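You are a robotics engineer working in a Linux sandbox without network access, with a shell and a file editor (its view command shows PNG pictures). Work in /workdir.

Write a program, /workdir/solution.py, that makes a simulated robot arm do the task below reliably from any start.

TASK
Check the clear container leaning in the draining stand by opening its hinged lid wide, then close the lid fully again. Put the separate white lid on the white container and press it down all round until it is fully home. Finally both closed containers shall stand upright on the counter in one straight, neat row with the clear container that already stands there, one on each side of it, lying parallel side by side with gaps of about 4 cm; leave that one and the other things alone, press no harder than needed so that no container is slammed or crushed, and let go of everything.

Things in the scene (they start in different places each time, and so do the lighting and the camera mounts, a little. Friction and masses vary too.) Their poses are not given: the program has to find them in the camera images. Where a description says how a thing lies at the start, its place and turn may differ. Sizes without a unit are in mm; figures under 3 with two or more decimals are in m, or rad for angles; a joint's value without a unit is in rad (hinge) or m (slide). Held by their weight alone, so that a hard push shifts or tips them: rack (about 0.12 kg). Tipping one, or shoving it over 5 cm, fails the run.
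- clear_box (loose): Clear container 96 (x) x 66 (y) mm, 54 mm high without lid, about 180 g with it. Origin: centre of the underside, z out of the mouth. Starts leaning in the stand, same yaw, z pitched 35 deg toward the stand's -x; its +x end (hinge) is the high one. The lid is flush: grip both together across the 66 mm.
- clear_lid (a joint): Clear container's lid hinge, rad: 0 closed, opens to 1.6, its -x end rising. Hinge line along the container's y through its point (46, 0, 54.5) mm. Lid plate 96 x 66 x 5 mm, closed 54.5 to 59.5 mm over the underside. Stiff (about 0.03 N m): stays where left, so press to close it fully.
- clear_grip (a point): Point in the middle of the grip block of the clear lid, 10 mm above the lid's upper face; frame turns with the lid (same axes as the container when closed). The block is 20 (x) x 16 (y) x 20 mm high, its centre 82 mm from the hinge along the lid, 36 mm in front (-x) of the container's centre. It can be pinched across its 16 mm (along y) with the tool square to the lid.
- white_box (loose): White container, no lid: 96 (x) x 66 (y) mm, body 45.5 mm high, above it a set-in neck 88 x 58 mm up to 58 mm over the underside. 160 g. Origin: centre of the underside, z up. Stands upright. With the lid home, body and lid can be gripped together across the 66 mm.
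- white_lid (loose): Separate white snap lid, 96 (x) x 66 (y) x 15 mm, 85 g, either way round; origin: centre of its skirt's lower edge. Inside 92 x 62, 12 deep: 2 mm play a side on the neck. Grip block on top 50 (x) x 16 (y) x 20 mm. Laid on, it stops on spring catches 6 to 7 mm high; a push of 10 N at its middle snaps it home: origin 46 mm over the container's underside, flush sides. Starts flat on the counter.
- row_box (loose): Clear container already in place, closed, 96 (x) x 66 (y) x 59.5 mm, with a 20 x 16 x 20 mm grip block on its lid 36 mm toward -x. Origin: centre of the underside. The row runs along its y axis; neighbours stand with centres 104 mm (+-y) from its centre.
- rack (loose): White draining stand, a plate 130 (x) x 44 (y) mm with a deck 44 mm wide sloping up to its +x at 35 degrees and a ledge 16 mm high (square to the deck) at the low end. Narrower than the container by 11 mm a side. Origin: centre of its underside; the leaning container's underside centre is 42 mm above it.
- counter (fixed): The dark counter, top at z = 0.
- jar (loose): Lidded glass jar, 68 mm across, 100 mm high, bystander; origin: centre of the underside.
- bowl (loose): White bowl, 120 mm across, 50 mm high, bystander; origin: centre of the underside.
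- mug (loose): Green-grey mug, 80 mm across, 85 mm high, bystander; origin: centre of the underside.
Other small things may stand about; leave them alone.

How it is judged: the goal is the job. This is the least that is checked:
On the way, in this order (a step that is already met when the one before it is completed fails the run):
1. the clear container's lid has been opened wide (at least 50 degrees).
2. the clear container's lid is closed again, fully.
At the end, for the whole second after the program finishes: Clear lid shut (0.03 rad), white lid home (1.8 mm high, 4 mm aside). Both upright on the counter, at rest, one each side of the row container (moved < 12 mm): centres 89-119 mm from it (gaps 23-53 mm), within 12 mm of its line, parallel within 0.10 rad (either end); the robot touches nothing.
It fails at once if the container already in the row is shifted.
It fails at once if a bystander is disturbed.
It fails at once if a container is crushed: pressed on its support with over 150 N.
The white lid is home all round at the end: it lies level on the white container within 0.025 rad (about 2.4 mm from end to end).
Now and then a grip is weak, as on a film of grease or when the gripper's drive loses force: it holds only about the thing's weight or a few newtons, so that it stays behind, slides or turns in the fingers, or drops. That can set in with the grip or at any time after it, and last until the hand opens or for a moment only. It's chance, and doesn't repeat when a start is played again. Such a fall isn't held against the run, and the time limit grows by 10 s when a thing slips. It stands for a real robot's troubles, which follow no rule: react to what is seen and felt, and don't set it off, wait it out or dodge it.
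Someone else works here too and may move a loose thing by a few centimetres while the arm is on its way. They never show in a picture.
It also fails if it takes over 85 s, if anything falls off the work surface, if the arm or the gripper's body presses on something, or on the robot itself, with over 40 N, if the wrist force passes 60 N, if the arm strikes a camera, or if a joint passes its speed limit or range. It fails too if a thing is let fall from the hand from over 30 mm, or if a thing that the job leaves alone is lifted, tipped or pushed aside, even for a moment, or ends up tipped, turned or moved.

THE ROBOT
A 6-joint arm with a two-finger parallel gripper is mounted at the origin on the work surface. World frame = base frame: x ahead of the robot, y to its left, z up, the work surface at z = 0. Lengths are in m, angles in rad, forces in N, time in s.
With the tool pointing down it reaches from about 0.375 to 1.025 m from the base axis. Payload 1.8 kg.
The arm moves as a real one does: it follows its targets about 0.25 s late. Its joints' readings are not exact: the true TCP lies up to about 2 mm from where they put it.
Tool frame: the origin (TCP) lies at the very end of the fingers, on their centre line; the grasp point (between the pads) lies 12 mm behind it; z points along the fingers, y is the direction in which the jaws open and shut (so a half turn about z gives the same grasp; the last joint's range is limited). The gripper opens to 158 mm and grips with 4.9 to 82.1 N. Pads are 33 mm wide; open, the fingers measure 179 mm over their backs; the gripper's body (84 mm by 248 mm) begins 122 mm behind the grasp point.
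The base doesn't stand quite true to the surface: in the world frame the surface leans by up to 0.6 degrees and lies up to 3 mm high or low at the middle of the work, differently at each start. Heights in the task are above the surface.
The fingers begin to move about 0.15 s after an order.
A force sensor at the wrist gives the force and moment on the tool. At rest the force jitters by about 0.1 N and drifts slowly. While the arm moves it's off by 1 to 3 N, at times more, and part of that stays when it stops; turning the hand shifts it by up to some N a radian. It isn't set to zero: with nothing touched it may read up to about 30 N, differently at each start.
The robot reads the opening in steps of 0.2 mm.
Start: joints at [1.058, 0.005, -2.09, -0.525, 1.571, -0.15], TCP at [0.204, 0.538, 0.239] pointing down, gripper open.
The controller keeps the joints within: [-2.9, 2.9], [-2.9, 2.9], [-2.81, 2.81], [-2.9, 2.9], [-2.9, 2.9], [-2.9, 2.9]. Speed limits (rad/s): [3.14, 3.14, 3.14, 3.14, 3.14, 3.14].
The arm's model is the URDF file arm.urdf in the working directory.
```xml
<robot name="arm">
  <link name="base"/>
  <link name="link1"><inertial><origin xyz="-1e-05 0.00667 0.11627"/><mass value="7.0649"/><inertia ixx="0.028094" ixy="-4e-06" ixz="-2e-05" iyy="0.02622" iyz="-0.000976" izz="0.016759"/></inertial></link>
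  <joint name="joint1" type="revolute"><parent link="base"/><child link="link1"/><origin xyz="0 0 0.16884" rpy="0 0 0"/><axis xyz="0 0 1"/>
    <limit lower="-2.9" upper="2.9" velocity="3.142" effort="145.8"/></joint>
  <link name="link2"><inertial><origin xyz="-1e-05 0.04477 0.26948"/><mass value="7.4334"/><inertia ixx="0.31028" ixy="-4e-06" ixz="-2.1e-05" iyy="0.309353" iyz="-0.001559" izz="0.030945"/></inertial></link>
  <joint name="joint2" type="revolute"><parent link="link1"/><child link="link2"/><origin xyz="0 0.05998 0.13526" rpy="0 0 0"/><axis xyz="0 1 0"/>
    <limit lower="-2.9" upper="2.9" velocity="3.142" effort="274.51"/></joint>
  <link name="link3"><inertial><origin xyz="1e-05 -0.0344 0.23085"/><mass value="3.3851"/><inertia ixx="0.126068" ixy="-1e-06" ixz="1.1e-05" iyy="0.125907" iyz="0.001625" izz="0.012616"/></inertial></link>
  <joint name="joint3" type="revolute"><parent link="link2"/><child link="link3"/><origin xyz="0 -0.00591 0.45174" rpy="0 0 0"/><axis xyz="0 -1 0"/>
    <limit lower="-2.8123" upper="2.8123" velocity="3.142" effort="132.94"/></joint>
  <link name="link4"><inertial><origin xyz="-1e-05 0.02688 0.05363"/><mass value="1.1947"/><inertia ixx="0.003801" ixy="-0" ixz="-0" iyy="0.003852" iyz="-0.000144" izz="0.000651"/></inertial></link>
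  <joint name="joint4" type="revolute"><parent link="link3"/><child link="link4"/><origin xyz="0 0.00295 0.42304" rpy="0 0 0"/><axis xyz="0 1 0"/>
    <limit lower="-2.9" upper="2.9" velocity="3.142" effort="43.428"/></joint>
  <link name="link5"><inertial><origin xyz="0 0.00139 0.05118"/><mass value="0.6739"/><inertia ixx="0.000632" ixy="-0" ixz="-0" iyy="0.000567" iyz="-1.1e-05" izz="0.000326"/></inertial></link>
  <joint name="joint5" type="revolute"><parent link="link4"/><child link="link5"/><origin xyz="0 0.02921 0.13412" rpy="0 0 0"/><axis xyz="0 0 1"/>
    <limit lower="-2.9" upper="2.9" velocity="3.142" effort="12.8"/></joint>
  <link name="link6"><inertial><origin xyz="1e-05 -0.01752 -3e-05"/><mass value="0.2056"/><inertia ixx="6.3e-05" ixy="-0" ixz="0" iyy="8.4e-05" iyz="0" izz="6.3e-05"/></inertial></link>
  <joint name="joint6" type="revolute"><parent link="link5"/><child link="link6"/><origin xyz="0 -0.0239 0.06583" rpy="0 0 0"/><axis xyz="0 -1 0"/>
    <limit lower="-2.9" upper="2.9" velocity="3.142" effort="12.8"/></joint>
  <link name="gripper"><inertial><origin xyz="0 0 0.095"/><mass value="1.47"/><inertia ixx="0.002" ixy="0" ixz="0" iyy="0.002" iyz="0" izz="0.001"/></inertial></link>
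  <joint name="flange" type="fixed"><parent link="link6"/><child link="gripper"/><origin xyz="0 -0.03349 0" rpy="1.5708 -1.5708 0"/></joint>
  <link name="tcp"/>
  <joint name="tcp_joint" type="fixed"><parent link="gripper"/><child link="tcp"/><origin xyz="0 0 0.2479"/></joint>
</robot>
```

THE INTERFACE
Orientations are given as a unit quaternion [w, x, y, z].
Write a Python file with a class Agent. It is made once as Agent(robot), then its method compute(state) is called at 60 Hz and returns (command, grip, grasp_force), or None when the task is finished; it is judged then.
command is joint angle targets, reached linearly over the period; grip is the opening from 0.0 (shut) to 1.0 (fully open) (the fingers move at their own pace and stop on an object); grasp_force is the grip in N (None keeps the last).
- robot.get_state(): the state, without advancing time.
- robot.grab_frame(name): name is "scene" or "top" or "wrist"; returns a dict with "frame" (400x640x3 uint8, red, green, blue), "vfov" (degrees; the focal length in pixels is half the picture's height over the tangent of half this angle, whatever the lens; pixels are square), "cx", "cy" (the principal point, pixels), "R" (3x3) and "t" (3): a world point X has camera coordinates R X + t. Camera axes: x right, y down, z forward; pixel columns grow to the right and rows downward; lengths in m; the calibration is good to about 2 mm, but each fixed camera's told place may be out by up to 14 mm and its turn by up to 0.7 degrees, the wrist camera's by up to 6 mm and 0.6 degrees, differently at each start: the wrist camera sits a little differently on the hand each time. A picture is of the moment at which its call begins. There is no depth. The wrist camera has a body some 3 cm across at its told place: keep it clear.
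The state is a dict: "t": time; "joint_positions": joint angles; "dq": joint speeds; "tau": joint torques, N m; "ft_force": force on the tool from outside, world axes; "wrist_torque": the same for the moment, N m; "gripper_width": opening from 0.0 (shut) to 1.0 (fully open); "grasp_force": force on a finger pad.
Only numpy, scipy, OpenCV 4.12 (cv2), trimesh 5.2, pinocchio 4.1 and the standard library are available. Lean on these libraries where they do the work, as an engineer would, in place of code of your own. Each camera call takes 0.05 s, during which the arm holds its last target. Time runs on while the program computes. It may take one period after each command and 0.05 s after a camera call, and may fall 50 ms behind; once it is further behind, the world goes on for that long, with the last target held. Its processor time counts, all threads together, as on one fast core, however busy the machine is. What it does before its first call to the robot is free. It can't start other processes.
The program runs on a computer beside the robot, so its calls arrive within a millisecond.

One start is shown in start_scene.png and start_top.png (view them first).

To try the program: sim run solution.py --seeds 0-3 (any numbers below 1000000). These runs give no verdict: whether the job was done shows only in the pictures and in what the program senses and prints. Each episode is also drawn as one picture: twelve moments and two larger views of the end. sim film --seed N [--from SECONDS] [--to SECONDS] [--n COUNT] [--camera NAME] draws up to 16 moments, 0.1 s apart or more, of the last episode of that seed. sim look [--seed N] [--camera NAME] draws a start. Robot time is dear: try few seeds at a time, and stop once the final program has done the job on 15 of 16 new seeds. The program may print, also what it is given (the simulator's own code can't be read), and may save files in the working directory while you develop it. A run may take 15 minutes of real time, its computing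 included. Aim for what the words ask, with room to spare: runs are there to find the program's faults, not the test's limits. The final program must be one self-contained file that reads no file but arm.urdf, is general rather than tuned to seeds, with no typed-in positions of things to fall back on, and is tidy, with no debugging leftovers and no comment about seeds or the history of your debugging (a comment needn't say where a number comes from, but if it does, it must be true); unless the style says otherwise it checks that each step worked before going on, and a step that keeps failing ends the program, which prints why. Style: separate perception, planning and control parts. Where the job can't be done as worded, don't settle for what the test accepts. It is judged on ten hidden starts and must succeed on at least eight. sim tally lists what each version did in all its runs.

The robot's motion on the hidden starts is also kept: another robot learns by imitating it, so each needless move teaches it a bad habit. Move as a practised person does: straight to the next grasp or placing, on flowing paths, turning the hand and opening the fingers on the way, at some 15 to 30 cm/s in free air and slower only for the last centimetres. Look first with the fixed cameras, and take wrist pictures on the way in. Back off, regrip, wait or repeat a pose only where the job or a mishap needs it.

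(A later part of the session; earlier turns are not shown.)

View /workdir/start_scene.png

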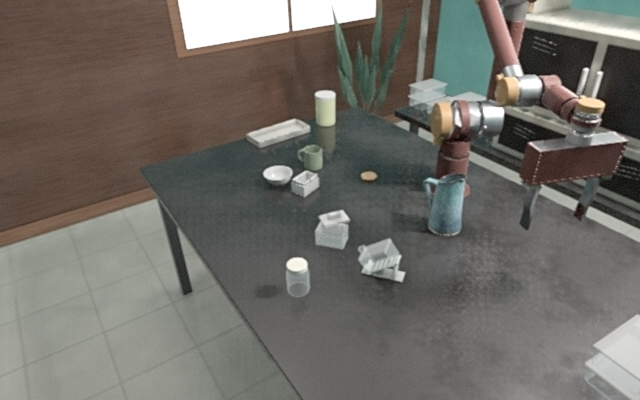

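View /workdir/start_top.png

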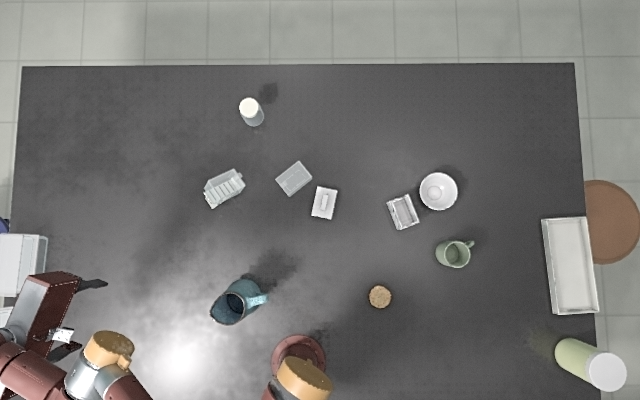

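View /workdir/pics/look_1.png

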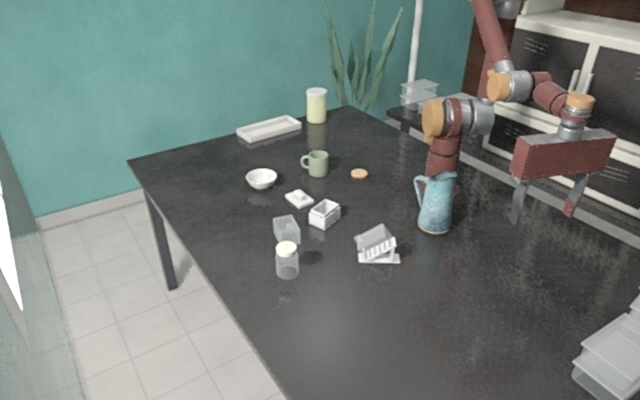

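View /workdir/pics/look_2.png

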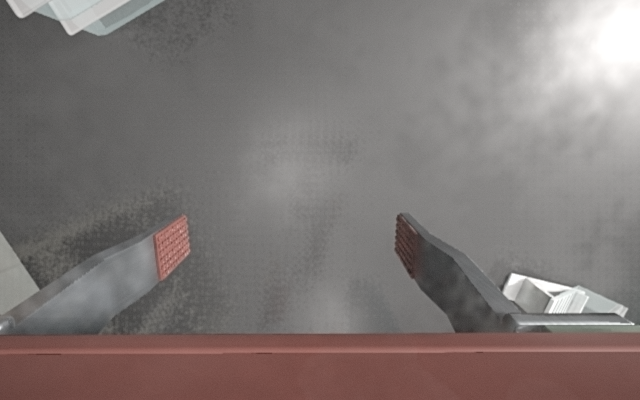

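```bash
cd /workdir; mkdir -p dev data; cat > dev/grab.py <<'E'
import pickle, glob, time
class Agent:
    def __init__(s, robot): s.r=robot
    def compute(s, st):
        d={n:s.r.grab_frame(n) for n in ('scene','top','wrist')}
        d['state']=st
        d['top2']=s.r.grab_frame('top')
        k=len(glob.glob('data/start_*.pkl'))
        pickle.dump(d,open(f'data/start_{time.time_ns()}.pkl','wb'))
        print(st, {n:{k:v for k,v in d[n].items() if k!='frame'} for n in ('scene','top','wrist')})
        return None
E
time sim run dev/grab.py --seeds 0-1; ls data pics
```

```text
seed 0: ran (1.5 s)
  peaks (forces smoothed over 0.04 s; joint_speed as a share of its limit): {'wrist_N': 0.25, 'joint_speed': 0.0}
  printed:
    {'t': 0.0, 'joint_positions': array([ 1.05757004,  0.01054765, -2.09053599, -0.51838107,  1.57096683,
           -0.15053137]), 'dq': array([-2.85534176e-03, -3.39262360e-04,  1.16045746e-03, -4.69684722e-04,
           -7.14403332e-03, -8.36236684e-05]), 'tau': array([ 8.13343282e-03, -2.49961375e+01,  3.06856018e+01, -5.49257253e+00,
           -2.23216984e-02,  1.42311968e-02]), 'ft_force': array([  8.19650251,  15.73702884, -26.35846038]), 'wrist_torque': array([ 0.39686274, -0.48738453, -0.16662062]), 'grasp_force': 0.0, 'gripper_width': 0.9993222700785407} {'scene': {'vfov': 47.08392624629734, 'cx': 322.67620141500305, 'cy': 204.50076975157998, 'R': array([[-0.83217307,  0.55424245,  0.01741538],
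           [ 0.29682097,  0.47175358, -0.83026855],
           [-0.46838584, -0.68575788, -0.55709141]]), 't': array([ 0.46236188, -0.05911991,  1.88924901])}, 'top': {'vfov': 55.50543629200241, 'cx': 316.68656112119993, 'cy': 194.3018366122383, 'R': array([[-0.01302265, -0.99990634, -0.00420864],
           [-0.99322202,  0.01342155, -0.1154551 ],
           [ 0.11550078,  0.00267658, -0.99330378]]), 't': array([-0.06309224,  0.55996009,  1.17460661])}, 'wrist': {'vfov': 65.20441793958864, 'cx': 317.6897674034942, 'cy': 196.12967566807768, 'R': array([[ 0.93534407, -0.35372865, -0.00273995],
           [-0.34241382, -0.90731487,  0.24399282],
           [-0.08879325, -0.22727904, -0.96977317]]), 't': array([-0.01568328,  0.52429017,  0.60691225])}}
seed 1: ran (1.5 s)
  peaks (forces smoothed over 0.04 s; joint_speed as a share of its limit): {'wrist_N': 0.73, 'joint_speed': 0.0}
  printed:
    {'t': 0.0, 'joint_positions': array([ 1.05763168,  0.00559479, -2.09974799, -0.51872814,  1.5709995 ,
           -0.1504944 ]), 'dq': array([-0.00466629,  0.0074342 , -0.00853421,  0.00601157, -0.00335607,
            0.00118792]), 'tau': array([-1.93154436e-01, -3.85140624e+01,  2.36185525e+01, -5.37126316e+00,
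            8.45525816e-03,  3.31318139e-02]), 'ft_force': array([  2.33890448, -15.01443931,  -6.79720574]), 'wrist_torque': array([-0.16117496,  0.06236377, -0.17957056]), 'grasp_force': 0.0, 'gripper_width': 0.9993222700785407} {'scene': {'vfov': 47.08392624629734, 'cx': 322.67620141500305, 'cy': 204.50076975157998, 'R': array([[-0.82780261,  0.56085012,  0.01378329],
           [ 0.29547093,  0.45673025, -0.83910333],
           [-0.47690645, -0.69053937, -0.5437974 ]]), 't': array([ 0.47291634, -0.08260578,  1.8560298 ])}, 'top': {'vfov': 55.50543629200241, 'cx': 316.68656112119993, 'cy': 194.3018366122383, 'R': array([[-0.01983334, -0.99977285, -0.00780303],
           [-0.99289118,  0.02061176, -0.11722742],
           [ 0.11736163,  0.00542255, -0.99307444]]), 't': array([-0.03491798,  0.54644879,  1.18870193])}, 'wrist': {'vfov': 65.20441793958864, 'cx': 317.6897674034942, 'cy': 196.12967566807768, 'R': array([[ 0.93537916, -0.35362895, -0.00352059],
           [-0.34173894, -0.90640099,  0.2482977 ],
           [-0.09099632, -0.23104937, -0.96867738]]), 't': array([-0.01477243,  0.51889139,  0.60550091])}}
2 run
data:
start_1799217355924964377.pkl
start_1799217356647582094.pkl

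pics:
look_1.png
look_2.png

real	0m3.159s
user	0m0.025s
sys	0m0.008s
```

```bash
cd /workdir; sed -i '/print(st/d' dev/grab.py; sim run dev/grab.py --seeds 2-19 | tail -2; cd data; i=0; for f in $(ls start_*.pkl | sort); do mv $f s$i.pkl; i=$((i+1)); done; cd ..; cat > dev/mont.py <<'E'
import pickle, cv2, numpy as np, sys
ims=[]
for i in range(20):
    d=pickle.load(open(f'data/s{i}.pkl','rb'))
    im=d['top']['frame'][60:340,150:530,::-1].copy()
    cv2.putText(im,str(i),(5,20),0,.7,(0,255,255),2)
    ims.append(im)
cv2.imwrite('pics/m.png',np.vstack([np.hstack(ims[r*4:r*4+4]) for r in range(5)]))
E
python3 dev/mont.py
```

View /workdir/pics/m.png

```text
  peaks (forces smoothed over 0.04 s; joint_speed as a share of its limit): {'wrist_N': 0.1, 'joint_speed': 0.0}
18 run
```

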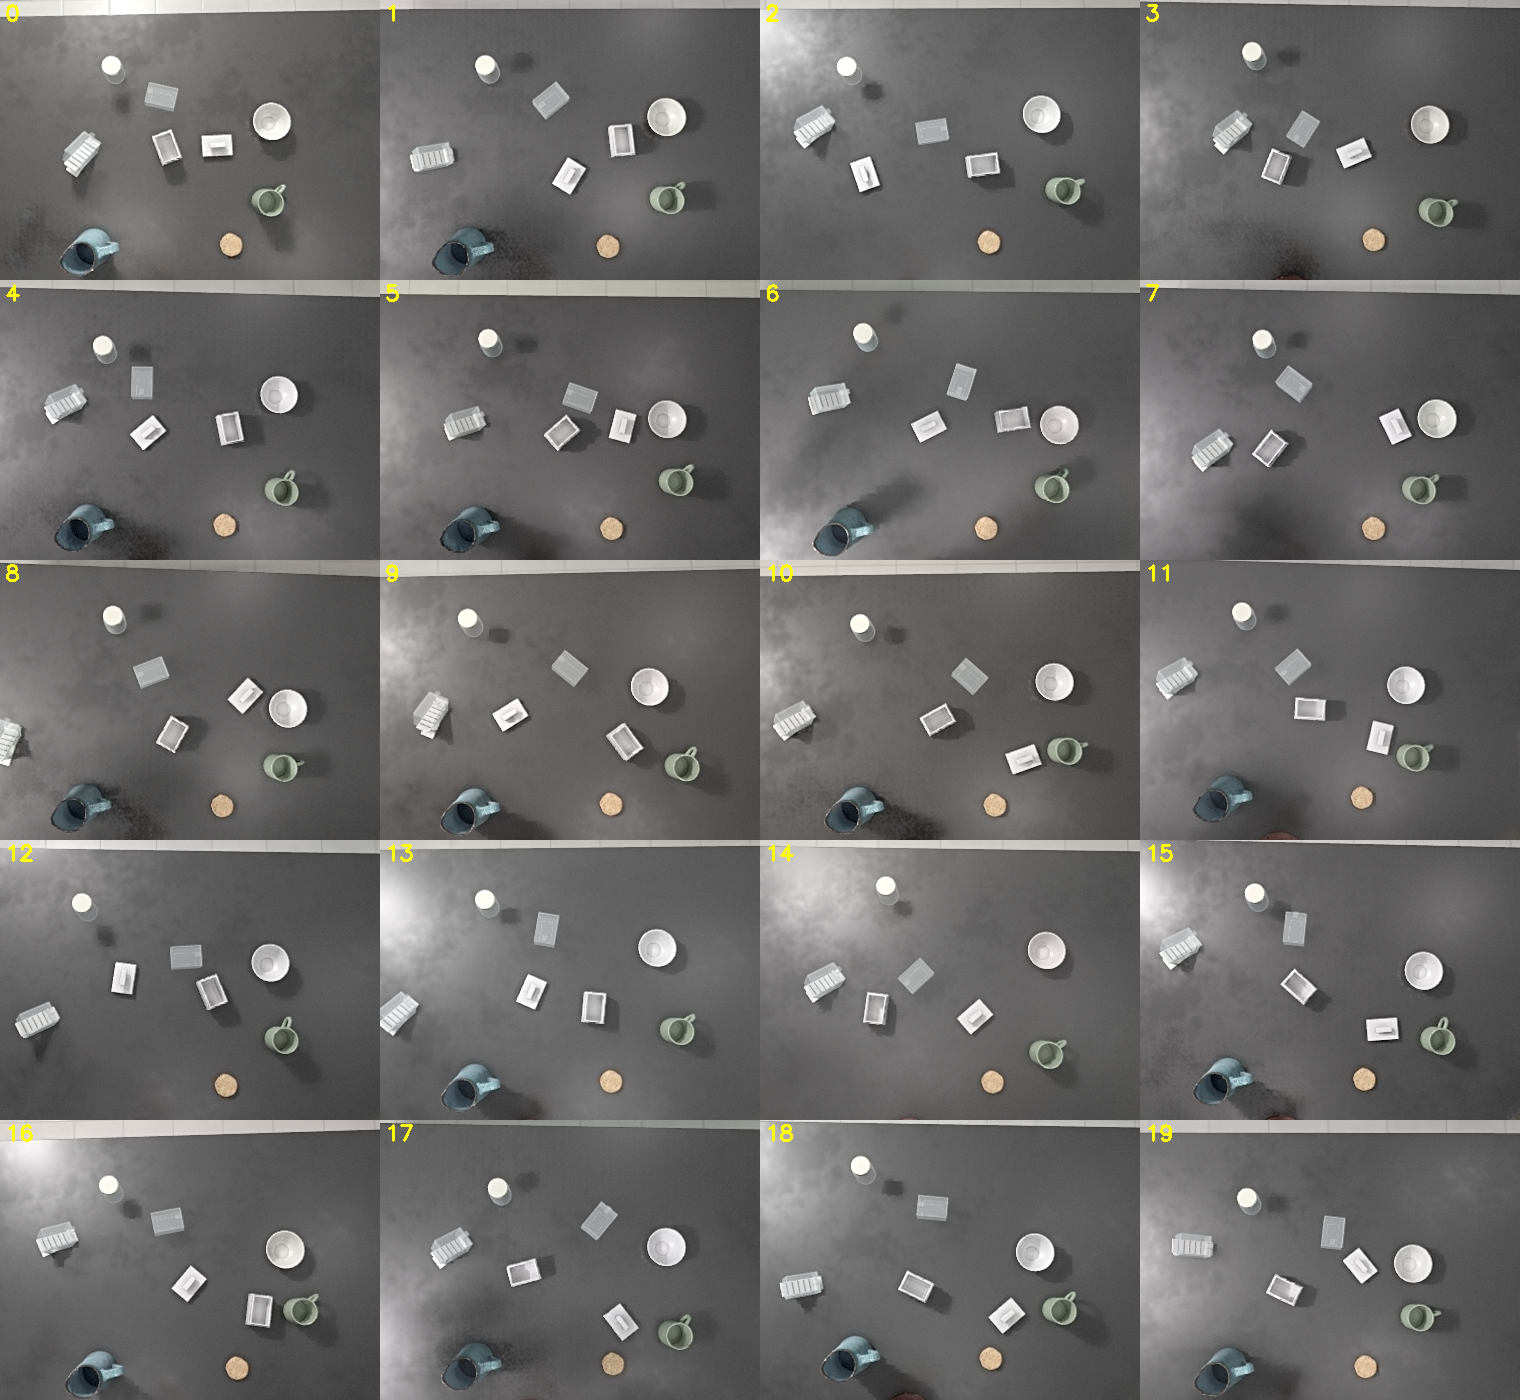

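```bash
cd /workdir; cat > dev/k.py <<'E'
import pickle, cv2, numpy as np, pinocchio as pin
np.set_printoptions(precision=4,suppress=True)
m=pin.buildModelFromUrdf('arm.urdf'); D=m.createData(); f=m.getFrameId('tcp')
for i in range(5):
    d=pickle.load(open(f'data/s{i}.pkl','rb'))
    pin.framesForwardKinematics(m,D,d['state']['joint_positions']); T=D.oMf[f].homogeneous
    if i==0: print(T)
    for n in ('wrist','top','scene'):
        c=d[n]; C=np.eye(4); C[:3,:3]=c['R'].T; C[:3,3]=-c['R'].T@c['t']
        print(n, np.linalg.inv(T)@C if n=='wrist' else C[:3,3])
    print(np.std(d['top']['frame'].astype(float)-d['top2']['frame']))
rows=[]
for i in (0,3):
    d=pickle.load(open(f'data/s{i}.pkl','rb'))
    rows.append(cv2.resize(d['top']['frame'][110:260,190:450,::-1],None,fx=5,fy=5,interpolation=cv2.INTER_CUBIC))
    rows.append(cv2.resize(d['scene']['frame'][160:300,200:460,::-1],None,fx=5,fy=5,interpolation=cv2.INTER_CUBIC))
cv2.imwrite('pics/m.png',np.vstack(rows[:2]))
E
python3 dev/k.py
```

View /workdir/pics/m.png

```text
[[ 0.3547  0.9349 -0.0079  0.2006]
 [ 0.9348 -0.3548 -0.0137  0.5317]
 [-0.0156 -0.0026 -0.9999  0.2319]
 [ 0.      0.      0.      1.    ]]
wrist [[ 0.0013 -0.9724 -0.2332  0.0812]
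 [ 1.      0.0014 -0.0006  0.0161]
 [ 0.0009 -0.2332  0.9724 -0.2271]
 [ 0.      0.      0.      1.    ]]
top [ 0.4024 -0.0526  1.2443]
scene [1.301  1.0542 0.9335]
2.603440481300505
wrist [[ 0.0012 -0.9726 -0.2326  0.0813]
 [ 1.      0.0013 -0.0005  0.0162]
 [ 0.0008 -0.2326  0.9726 -0.2274]
 [ 0.      0.      0.      1.    ]]
top [ 0.4197 -0.0737  1.2311]
scene [1.2872 1.0672 0.9953]
2.3196117530502924
wrist [[ 0.0013 -0.9724 -0.2331  0.0812]
 [ 1.      0.0014 -0.0006  0.0161]
 [ 0.0009 -0.2331  0.9724 -0.2271]
 [ 0.      0.      0.      1.    ]]
top [ 0.4064 -0.0547  1.2324]
scene [1.2974 1.0572 0.9777]
2.4637767670943593
wrist [[ 0.0013 -0.9724 -0.2331  0.0812]
 [ 1.      0.0015 -0.0006  0.0161]
 [ 0.001  -0.2331  0.9724 -0.2271]
 [ 0.      0.      0.      1.    ]]
top [ 0.4101 -0.0601  1.2531]
scene [1.296  1.0689 0.9747]
2.9946430064087872
wrist [[ 0.0013 -0.9726 -0.2324  0.0813]
 [ 1.      0.0014 -0.0005  0.0161]
 [ 0.0009 -0.2324  0.9726 -0.2275]
 [ 0.      0.      0.      1.    ]]
top [ 0.4083 -0.0489  1.2567]
scene [1.3021 1.0786 0.973 ]
2.2124098546386186
```

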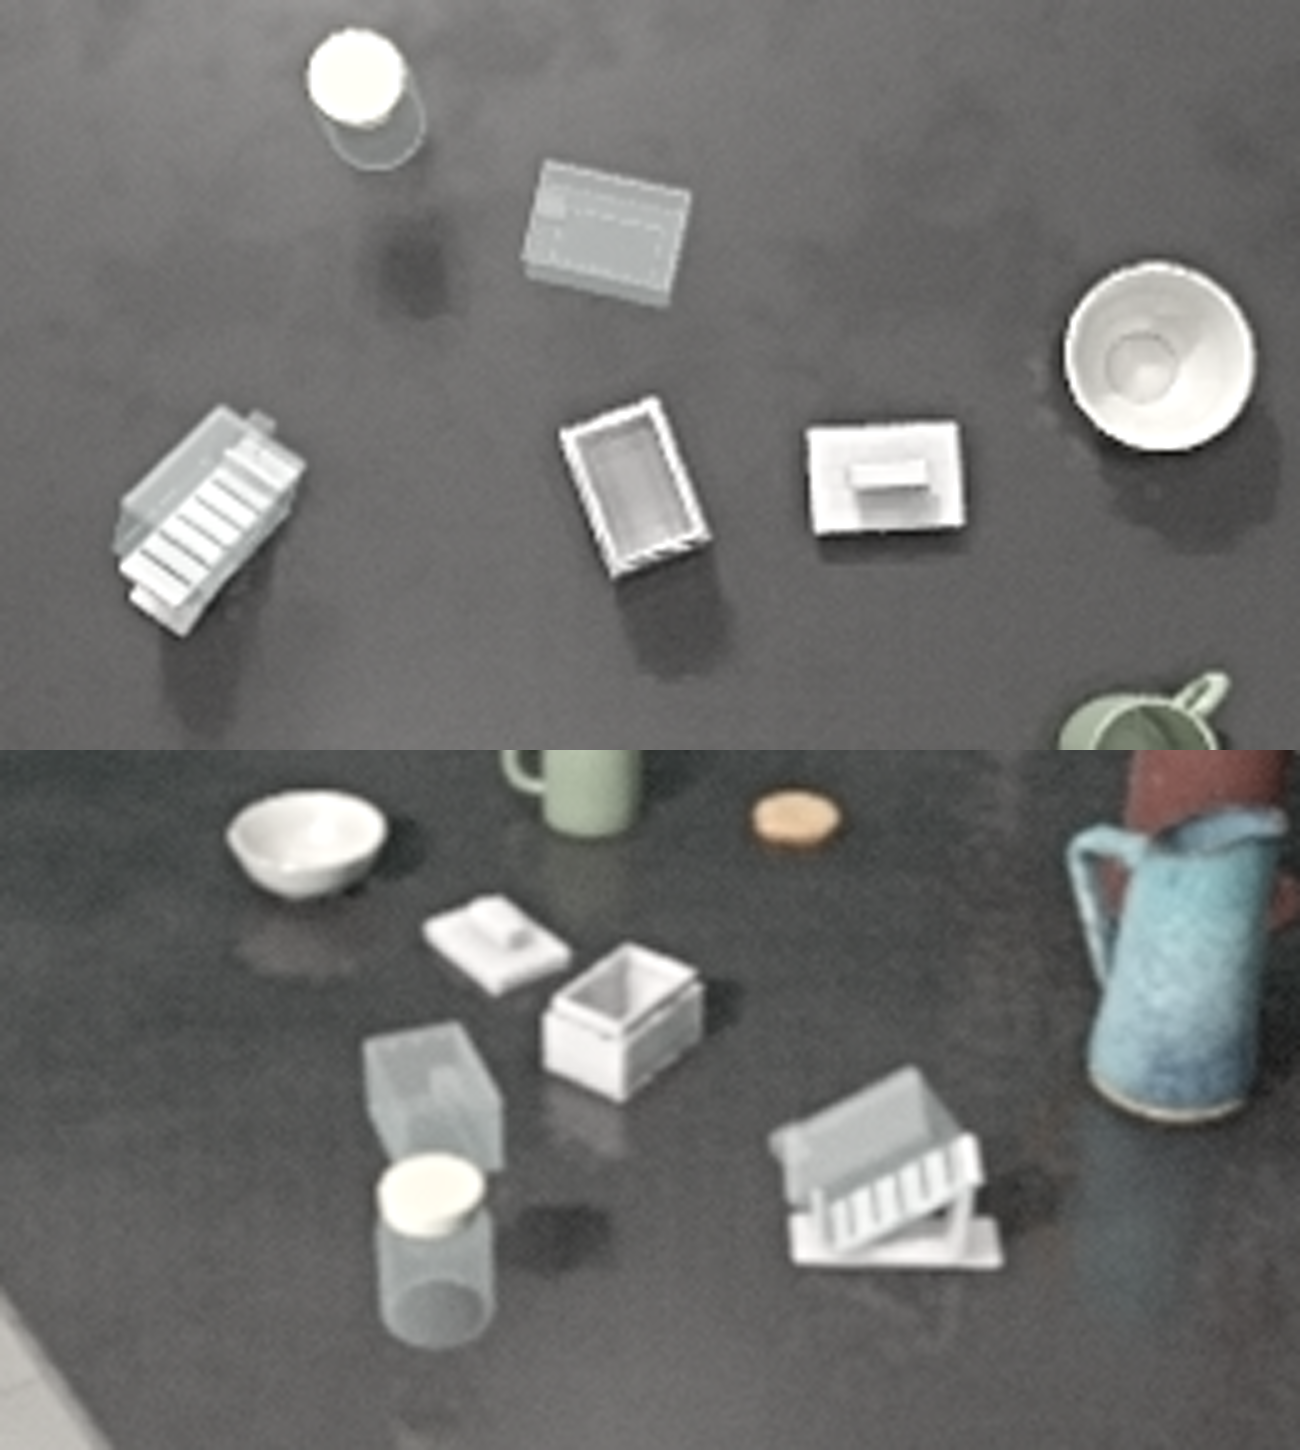

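```bash
cd /workdir; cat > dev/fly.py <<'E'
import pickle, numpy as np, pinocchio as pin, time
from scipy.spatial.transform import Rotation as Ro, Slerp
m=pin.buildModelFromUrdf('arm.urdf'); D=m.createData(); f=m.getFrameId('tcp')
def fk(q):
    pin.framesForwardKinematics(m,D,q); return D.oMf[f].homogeneous.copy()
def ik(T,q):
    q=q.copy()
    for _ in range(20):
        M=fk(q); e=np.r_[T[:3,3]-M[:3,3],pin.log3(T[:3,:3]@M[:3,:3].T)]
        if np.linalg.norm(e)<1e-6: break
        q+=np.linalg.solve(pin.computeFrameJacobian(m,D,q,f,pin.LOCAL_WORLD_ALIGNED),e)
    return q
def pose(p,yaw,tilt=0):
    T=np.eye(4); T[:3,:3]=(Ro.from_euler('z',yaw)*Ro.from_euler('y',tilt)*Ro.from_euler('x',np.pi)).as_matrix(); T[:3,3]=p; return T
class Agent:
    def __init__(s, robot): s.r=robot; s.g=s.run(); s.log=[]; s.fr=[]; s.grip=1.
    def compute(s, st):
        s.st=st
        try: next(s.g)
        except StopIteration:
            pickle.dump((s.log,s.fr),open('data/fly.pkl','wb')); return None
        s.log.append((st,s.q.copy(),s.grip))
        return s.q,s.grip,20
    def snap(s,n='wrist'):
        st=s.r.get_state(); s.fr.append((n,st,s.r.grab_frame(n)))
    def move(s,T,d,wait=.6,mid=False):
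        A=fk(s.q); sl=Slerp([0,1],Ro.from_matrix([A[:3,:3],T[:3,:3]])); n=int(d*60)
        for i in range(1,n+1):
            u=i/n; u=u**3*(10-15*u+6*u*u); M=np.eye(4); M[:3,:3]=sl(u).as_matrix(); M[:3,3]=A[:3,3]*(1-u)+T[:3,3]*u
            s.q=ik(M,s.q)
            if mid and i==int(n*.7): s.snap()
            yield
        for i in range(int(wait*60)): yield
        s.snap()
    def run(s):
        s.q=s.st['joint_positions'].copy()
        s.snap('top'); s.snap('scene'); s.snap(); c=s.fr[0][2]
        def un(u,v,z):
            F=200/np.tan(np.radians(c['vfov'])/2); o=-c['R'].T@c['t']; d=c['R'].T@[(u-c['cx'])/F,(v-c['cy'])/F,1]; return o+d*(z-o[2])/d[2]
        rack=un(232,213,.04); row=un(312,156,.05); box=un(317,207,.05); lid=un(367,206,.015)
        print(rack,row,box,lid)
        up=lambda p,z: np.r_[p[:2],z]
        yield from s.move(pose(up(rack,.2),.6),2,mid=True)
        s.grip=.6
        ya=-.75
        yield from s.move(pose(up(rack,.15)+.07*np.array([np.cos(ya),np.sin(ya),0]),ya,.61),2)
        s.grip=.3
        yield from s.move(pose(up(row,.15),0),1.5,mid=True)
        s.grip=.1
        yield from s.move(pose(up(box,.12),.3),1.2)
        s.grip=.6
        yield from s.move(pose(up(lid,.12),1.57),1.5,mid=True)
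        s.grip=.25
        yield from s.move(pose(up(lid,.06),1.57),.7)
E
sim run dev/fly.py --seeds 0; python3 - <<'E'
import pickle,cv2,numpy as np
log,fr=pickle.load(open('data/fly.pkl','rb'))
ims=[f[2]['frame'][...,::-1] for f in fr[3:]]
print(len(ims))
cv2.imwrite('pics/m.png',np.vstack([np.hstack(ims[r*3:r*3+3]) for r in range(3)]))
E
```

View /workdir/pics/m.png

```text
seed 0: ran (14.4 s)
  peaks (forces smoothed over 0.04 s; joint_speed as a share of its limit): {'wrist_N': 2.81, 'joint_speed': 0.58}
  printed:
    [0.50267074 0.19611945 0.04      ] [ 0.67927242 -0.05731795  0.05      ] [ 0.51716823 -0.07102099  0.05      ] [ 0.52112944 -0.23136083  0.015     ]
seed 0 drawn, picture: /workdir/pics/film_21_0.png
1 run
9
```

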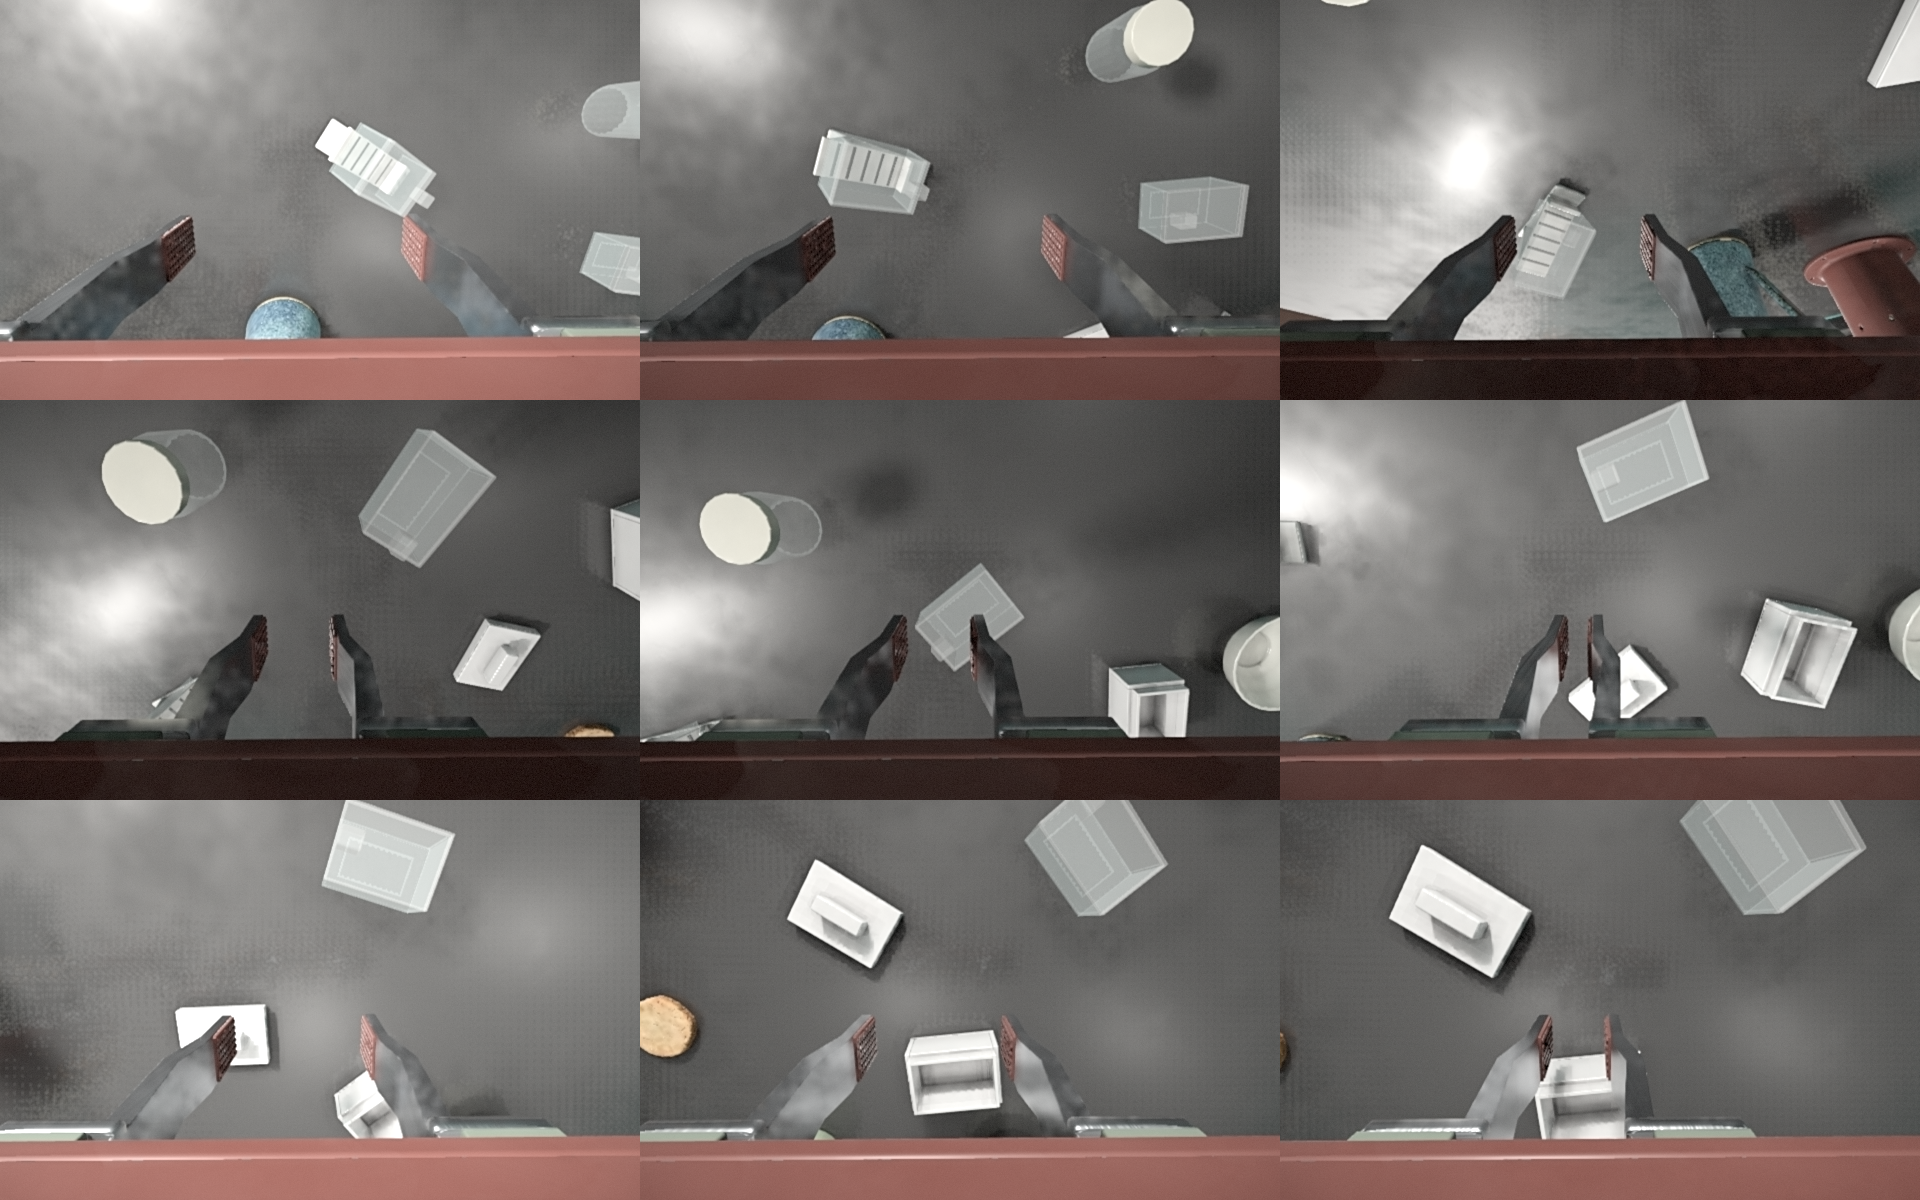

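```bash
cd /workdir; cat > dev/a.py <<'E'
import pickle,cv2,numpy as np,sys
sys.path.insert(0,'dev')
from fly import fk
np.set_printoptions(precision=4,suppress=True,linewidth=150)
log,fr=pickle.load(open('data/fly.pkl','rb'))
for n,st,c in fr:
    if n=='wrist':
        C=np.eye(4); C[:3,:3]=c['R'].T; C[:3,3]=-c['R'].T@c['t']
        X=np.linalg.inv(fk(st['joint_positions']))@C
        print(round(st['t'],2),X[:3,3],X[:3,2],st['gripper_width'],np.abs(st['dq']).max())
t=np.array([l[0]['t'] for l in log]); q=np.array([l[0]['joint_positions'] for l in log]); c=np.array([l[1] for l in log])
for lag in (.15,.2,.22,.25,.28,.3):
    print(lag,np.sqrt(np.mean([(np.interp(t-lag,t,c[:,j])-q[:,j])**2 for j in range(6)],axis=1)))
for l in log[::15]:
    print(round(l[0]['t'],2),(fk(l[0]['joint_positions'])-fk(l[1]))[:3,3]*1e3,l[0]['ft_force'],l[0]['wrist_torque'],round(l[0]['gripper_width'],3),l[2])
# straightness
def edge(im,us,v0,v1):
    g=cv2.GaussianBlur(im.astype(np.float32),(0,0),1); g=np.abs(np.gradient(g,axis=0)).sum(2)
    vs=[]
    for u in us:
        k=v0+np.argmax(g[v0:v1,u]); a,b,c=g[k-1:k+2,u]; vs.append(k+.5*(a-c)/(a-2*b+c))
    return np.array(vs)
us=np.arange(30,620,30); print(edge(fr[3][2]['frame'],us,330,345))
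print(edge(fr[0][2]['frame'],us,50,90))
cv2.imwrite('pics/m.png',np.vstack([cv2.resize(fr[i][2]['frame'][a:a+230,130:510,::-1],None,fx=3.5,fy=3.5,interpolation=cv2.INTER_CUBIC) for i,a in ((5,150),(10,170))]))
E
python3 dev/a.py
```

View /workdir/pics/m.png

View /workdir/pics/film_21_0.png

```text
0.1 [ 0.0813  0.0161 -0.2274] [-0.2326 -0.0005  0.9726] 0.9993222700785407 0.0037046739584751204
1.53 [ 0.0813  0.0161 -0.2274] [-0.2326 -0.0005  0.9726] 0.9993222700785407 0.7628383151121981
2.8 [ 0.0813  0.0161 -0.2274] [-0.2326 -0.0005  0.9726] 0.9993222700785407 0.0019750359323259976
5.45 [ 0.0813  0.0161 -0.2274] [-0.2325 -0.0005  0.9726] 0.5998859893590068 0.0027526120380714906
6.52 [ 0.0813  0.0161 -0.2274] [-0.2326 -0.0005  0.9726] 0.2999429946795034 0.9271783147075334
7.65 [ 0.0813  0.0161 -0.2274] [-0.2326 -0.0005  0.9726] 0.2999429946795034 0.00544868495304277
9.5 [ 0.0813  0.0161 -0.2274] [-0.2326 -0.0005  0.9726] 0.09949328604003041 0.005219290562811926
10.57 [ 0.0813  0.0161 -0.2274] [-0.2325 -0.0005  0.9726] 0.5998859893590068 1.8000275095401381
11.7 [ 0.0813  0.0161 -0.2274] [-0.2325 -0.0005  0.9726] 0.5998859893590068 0.004282133948833355
13.05 [ 0.0813  0.0161 -0.2274] [-0.2325 -0.0005  0.9726] 0.2501963516594882 0.004790383976168053
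0.15 [0.0239 0.0152 0.0198 0.027  0.0149 0.0547]
0.2 [0.013  0.0087 0.0114 0.0161 0.0086 0.0302]
0.22 [0.0087 0.0064 0.0084 0.012  0.0062 0.021 ]
0.25 [0.0037 0.0039 0.005  0.007  0.0035 0.0111]
0.28 [0.0063 0.0049 0.0061 0.0069 0.0042 0.0165]
0.3 [0.0103 0.0069 0.0088 0.0099 0.0061 0.0251]
0.0 [-0.0017  0.0019  0.0002] [  8.1965  15.737  -26.3585] [ 0.3969 -0.4874 -0.1666] 0.999 1.0
0.4 [-5.6646  6.5398  0.6984] [  8.2668  15.406  -26.3379] [ 0.3726 -0.4924 -0.169 ] 0.999 1.0
0.65 [-26.8343  31.2235   3.1075] [  7.353   17.2352 -25.9368] [ 0.4871 -0.4123 -0.1667] 0.999 1.0
0.9 [-50.8884  57.9027   5.8039] [  7.3078  16.2508 -26.6271] [ 0.4635 -0.4293 -0.1704] 0.999 1.0
1.15 [-66.4862  77.2337   8.1305] [  8.4589  16.1524 -26.5683] [ 0.4003 -0.439  -0.1592] 0.999 1.0
1.4 [-66.7462  79.0837   8.5315] [  8.5281  17.0461 -26.9894] [ 0.334  -0.4537 -0.1628] 0.999 1.0
1.7 [-43.3984  50.054    7.1687] [  9.46    14.0051 -27.0841] [ 0.1067 -0.5148 -0.135 ] 0.999 1.0
1.95 [-29.4918  30.1832   3.4831] [ 10.2932  15.1604 -26.9674] [ 0.2161 -0.4698 -0.1323] 0.999 1.0
2.2 [-8.4854  7.2716  1.1664] [  8.6957  14.9262 -26.4694] [ 0.2183 -0.4541 -0.1286] 0.999 1.0
2.45 [-1.4885  0.8517  0.0221] [  8.6802  15.6007 -26.841 ] [ 0.2455 -0.3994 -0.1212] 0.999 1.0
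2.7 [-0.3746  0.322  -0.031 ] [  8.9388  15.527  -26.9045] [ 0.2559 -0.3931 -0.1296] 0.999 1.0
3.0 [-0.3291  0.3142  0.2437] [  8.9558  15.1691 -26.7856] [ 0.2624 -0.3953 -0.1259] 0.999 0.6
3.25 [-0.7623  3.1807  4.1657] [  8.8967  15.3561 -25.8989] [ 0.2669 -0.4099 -0.1186] 0.635 0.6
3.5 [-6.2578  6.9102  7.1948] [  8.5178  16.0367 -26.7815] [ 0.2537 -0.4331 -0.1357] 0.6 0.6
3.75 [-9.3856 10.4116 10.5572] [  8.6123  15.6334 -27.0159] [ 0.1791 -0.6376 -0.1769] 0.6 0.6
4.0 [-10.338   11.4532  11.2816] [  8.371   15.781  -26.8262] [-0.0106 -0.8958 -0.2116] 0.6 0.6
4.25 [-8.8366  9.3978  8.9991] [  9.5982  14.053  -26.4737] [-0.3003 -1.1029 -0.2449] 0.6 0.6
4.5 [-5.2789  5.1316  4.6871] [  9.2196  13.9406 -27.54  ] [-0.5824 -1.1889 -0.2637] 0.6 0.6
4.75 [-1.2132  0.6886  0.2816] [  8.8316  13.2295 -27.2557] [-0.7682 -1.183  -0.252 ] 0.6 0.6
5.0 [ 0.0561 -0.1041 -0.3054] [  8.598   14.0216 -27.4744] [-0.7987 -1.1553 -0.2479] 0.6 0.6
5.25 [0.0789 0.14   0.0916] [  8.3423  13.6907 -27.1535] [-0.7913 -1.1471 -0.2513] 0.6 0.6
5.55 [-0.0762  0.223   0.0517] [  8.6063  13.9095 -26.9951] [-0.8011 -1.1496 -0.2497] 0.6 0.3
5.8 [-8.0537 13.537   0.1576] [  8.485   14.4055 -27.3314] [-0.764  -1.1491 -0.2752] 0.394 0.3
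6.05 [-26.6359  41.3391  -0.4914] [  8.4623  14.6945 -27.0923] [-0.6576 -1.1175 -0.2642] 0.3 0.3
6.3 [-37.8296  61.8584  -1.7898] [  7.3914  13.9747 -27.5541] [-0.4078 -0.9829 -0.2094] 0.3 0.3
6.6 [-25.7075  46.4693  -3.079 ] [  8.9638  13.674  -27.0228] [-0.1109 -0.7593 -0.1306] 0.3 0.3
6.85 [-15.2947  29.945    0.5964] [  9.9126  14.3027 -25.8647] [ 0.0654 -0.4613 -0.081 ] 0.3 0.3
7.1 [-2.0013  7.0993  1.8346] [  9.1205  14.8656 -26.2256] [ 0.1584 -0.3009 -0.0415] 0.3 0.3
7.35 [0.121  1.1949 0.6234] [  9.3703  14.7065 -26.6646] [ 0.2082 -0.26   -0.0392] 0.3 0.3
7.6 [0.1569 0.3754 0.2578] [  9.4681  14.802  -26.7768] [ 0.2256 -0.2612 -0.0458] 0.3 0.3
7.9 [7.121  0.6904 1.3284] [  9.6703  15.1353 -26.603 ] [ 0.2407 -0.2902 -0.0483] 0.259 0.1
8.15 [36.4279  3.4649  2.7015] [  9.1971  14.6189 -27.2966] [ 0.2274 -0.3279 -0.0432] 0.101 0.1
8.4 [59.2365  4.8703  9.4315] [  9.4592  14.8853 -25.9444] [ 0.2459 -0.334  -0.0623] 0.099 0.1
8.65 [45.7871  3.5214  7.8215] [  8.5998  13.549  -27.2904] [ 0.2175 -0.2603 -0.0715] 0.099 0.1
8.9 [13.3207  1.0909  2.2803] [  8.0211  14.4939 -27.0522] [ 0.2128 -0.2263 -0.1005] 0.099 0.1
9.15 [ 2.301  -0.0157  0.6849] [  8.9443  15.1281 -26.5406] [ 0.2256 -0.3033 -0.0812] 0.099 0.1
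9.4 [ 0.517  -0.0067  0.1385] [  9.1288  15.1484 -26.4204] [ 0.2336 -0.3207 -0.0934] 0.099 0.1
9.7 [0.0215 1.7578 0.0296] [  9.0306  14.8304 -26.5005] [ 0.211  -0.3346 -0.0917] 0.099 0.6
9.95 [-0.9149 18.426   0.0182] [  8.9472  15.6435 -26.5616] [ 0.2717 -0.3365 -0.0991] 0.493 0.6
10.2 [-3.1963 41.1296  0.49  ] [  8.386   16.5375 -27.2914] [ 0.3133 -0.3724 -0.1181] 0.6 0.6
10.45 [-1.8045 49.5528  1.6295] [  8.3255  16.7128 -27.0894] [ 0.3315 -0.4131 -0.1565] 0.6 0.6
10.75 [-0.5711 31.5469  2.2185] [  7.7373  14.4927 -25.9667] [ 0.3238 -0.467  -0.1649] 0.6 0.6
11.0 [-0.4719 14.562   2.0981] [  8.0491  15.2355 -27.1296] [ 0.3766 -0.4995 -0.1689] 0.6 0.6
11.25 [-0.4974  2.2522  1.8374] [  7.3463  15.588  -26.4938] [ 0.4204 -0.4722 -0.1515] 0.6 0.6
11.5 [-0.1398  0.3218  0.5713] [  7.5619  15.8666 -27.0671] [ 0.4302 -0.5068 -0.1702] 0.6 0.6
11.8 [-0.0012  0.0405  0.5021] [  7.9191  15.9759 -26.557 ] [ 0.4616 -0.5244 -0.175 ] 0.6 0.25
12.05 [-0.3583  0.2634 22.2727] [  7.2689  16.0821 -26.7098] [ 0.472  -0.4714 -0.1712] 0.394 0.25
12.3 [ 1.6582 -1.0766 31.6985] [  7.1891  16.1938 -27.1627] [ 0.4513 -0.4861 -0.1731] 0.25 0.25
12.55 [ 0.4855 -0.4092  6.5806] [  7.6789  16.1965 -26.9871] [ 0.4488 -0.5076 -0.1692] 0.25 0.25
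12.8 [ 0.6517 -0.4535  1.4081] [  7.9474  16.1749 -26.5497] [ 0.4473 -0.5265 -0.1736] 0.25 0.25
[340.4616 340.1393 340.0165 339.8524 339.798  339.3476 339.1285 338.8964 338.7528 337.6897 337.8797 337.9239 337.5182 337.1476 337.0024 336.914
 336.3663 336.5663 336.1522 335.7178]
[68.9984 68.9756 68.7357 68.7433 68.7491 68.4134 68.3819 68.3975 68.3478 68.2798 68.2716 68.2782 68.2137 68.0324 67.8532 67.9455 67.776  67.8183
 67.7394 82.7913]
```

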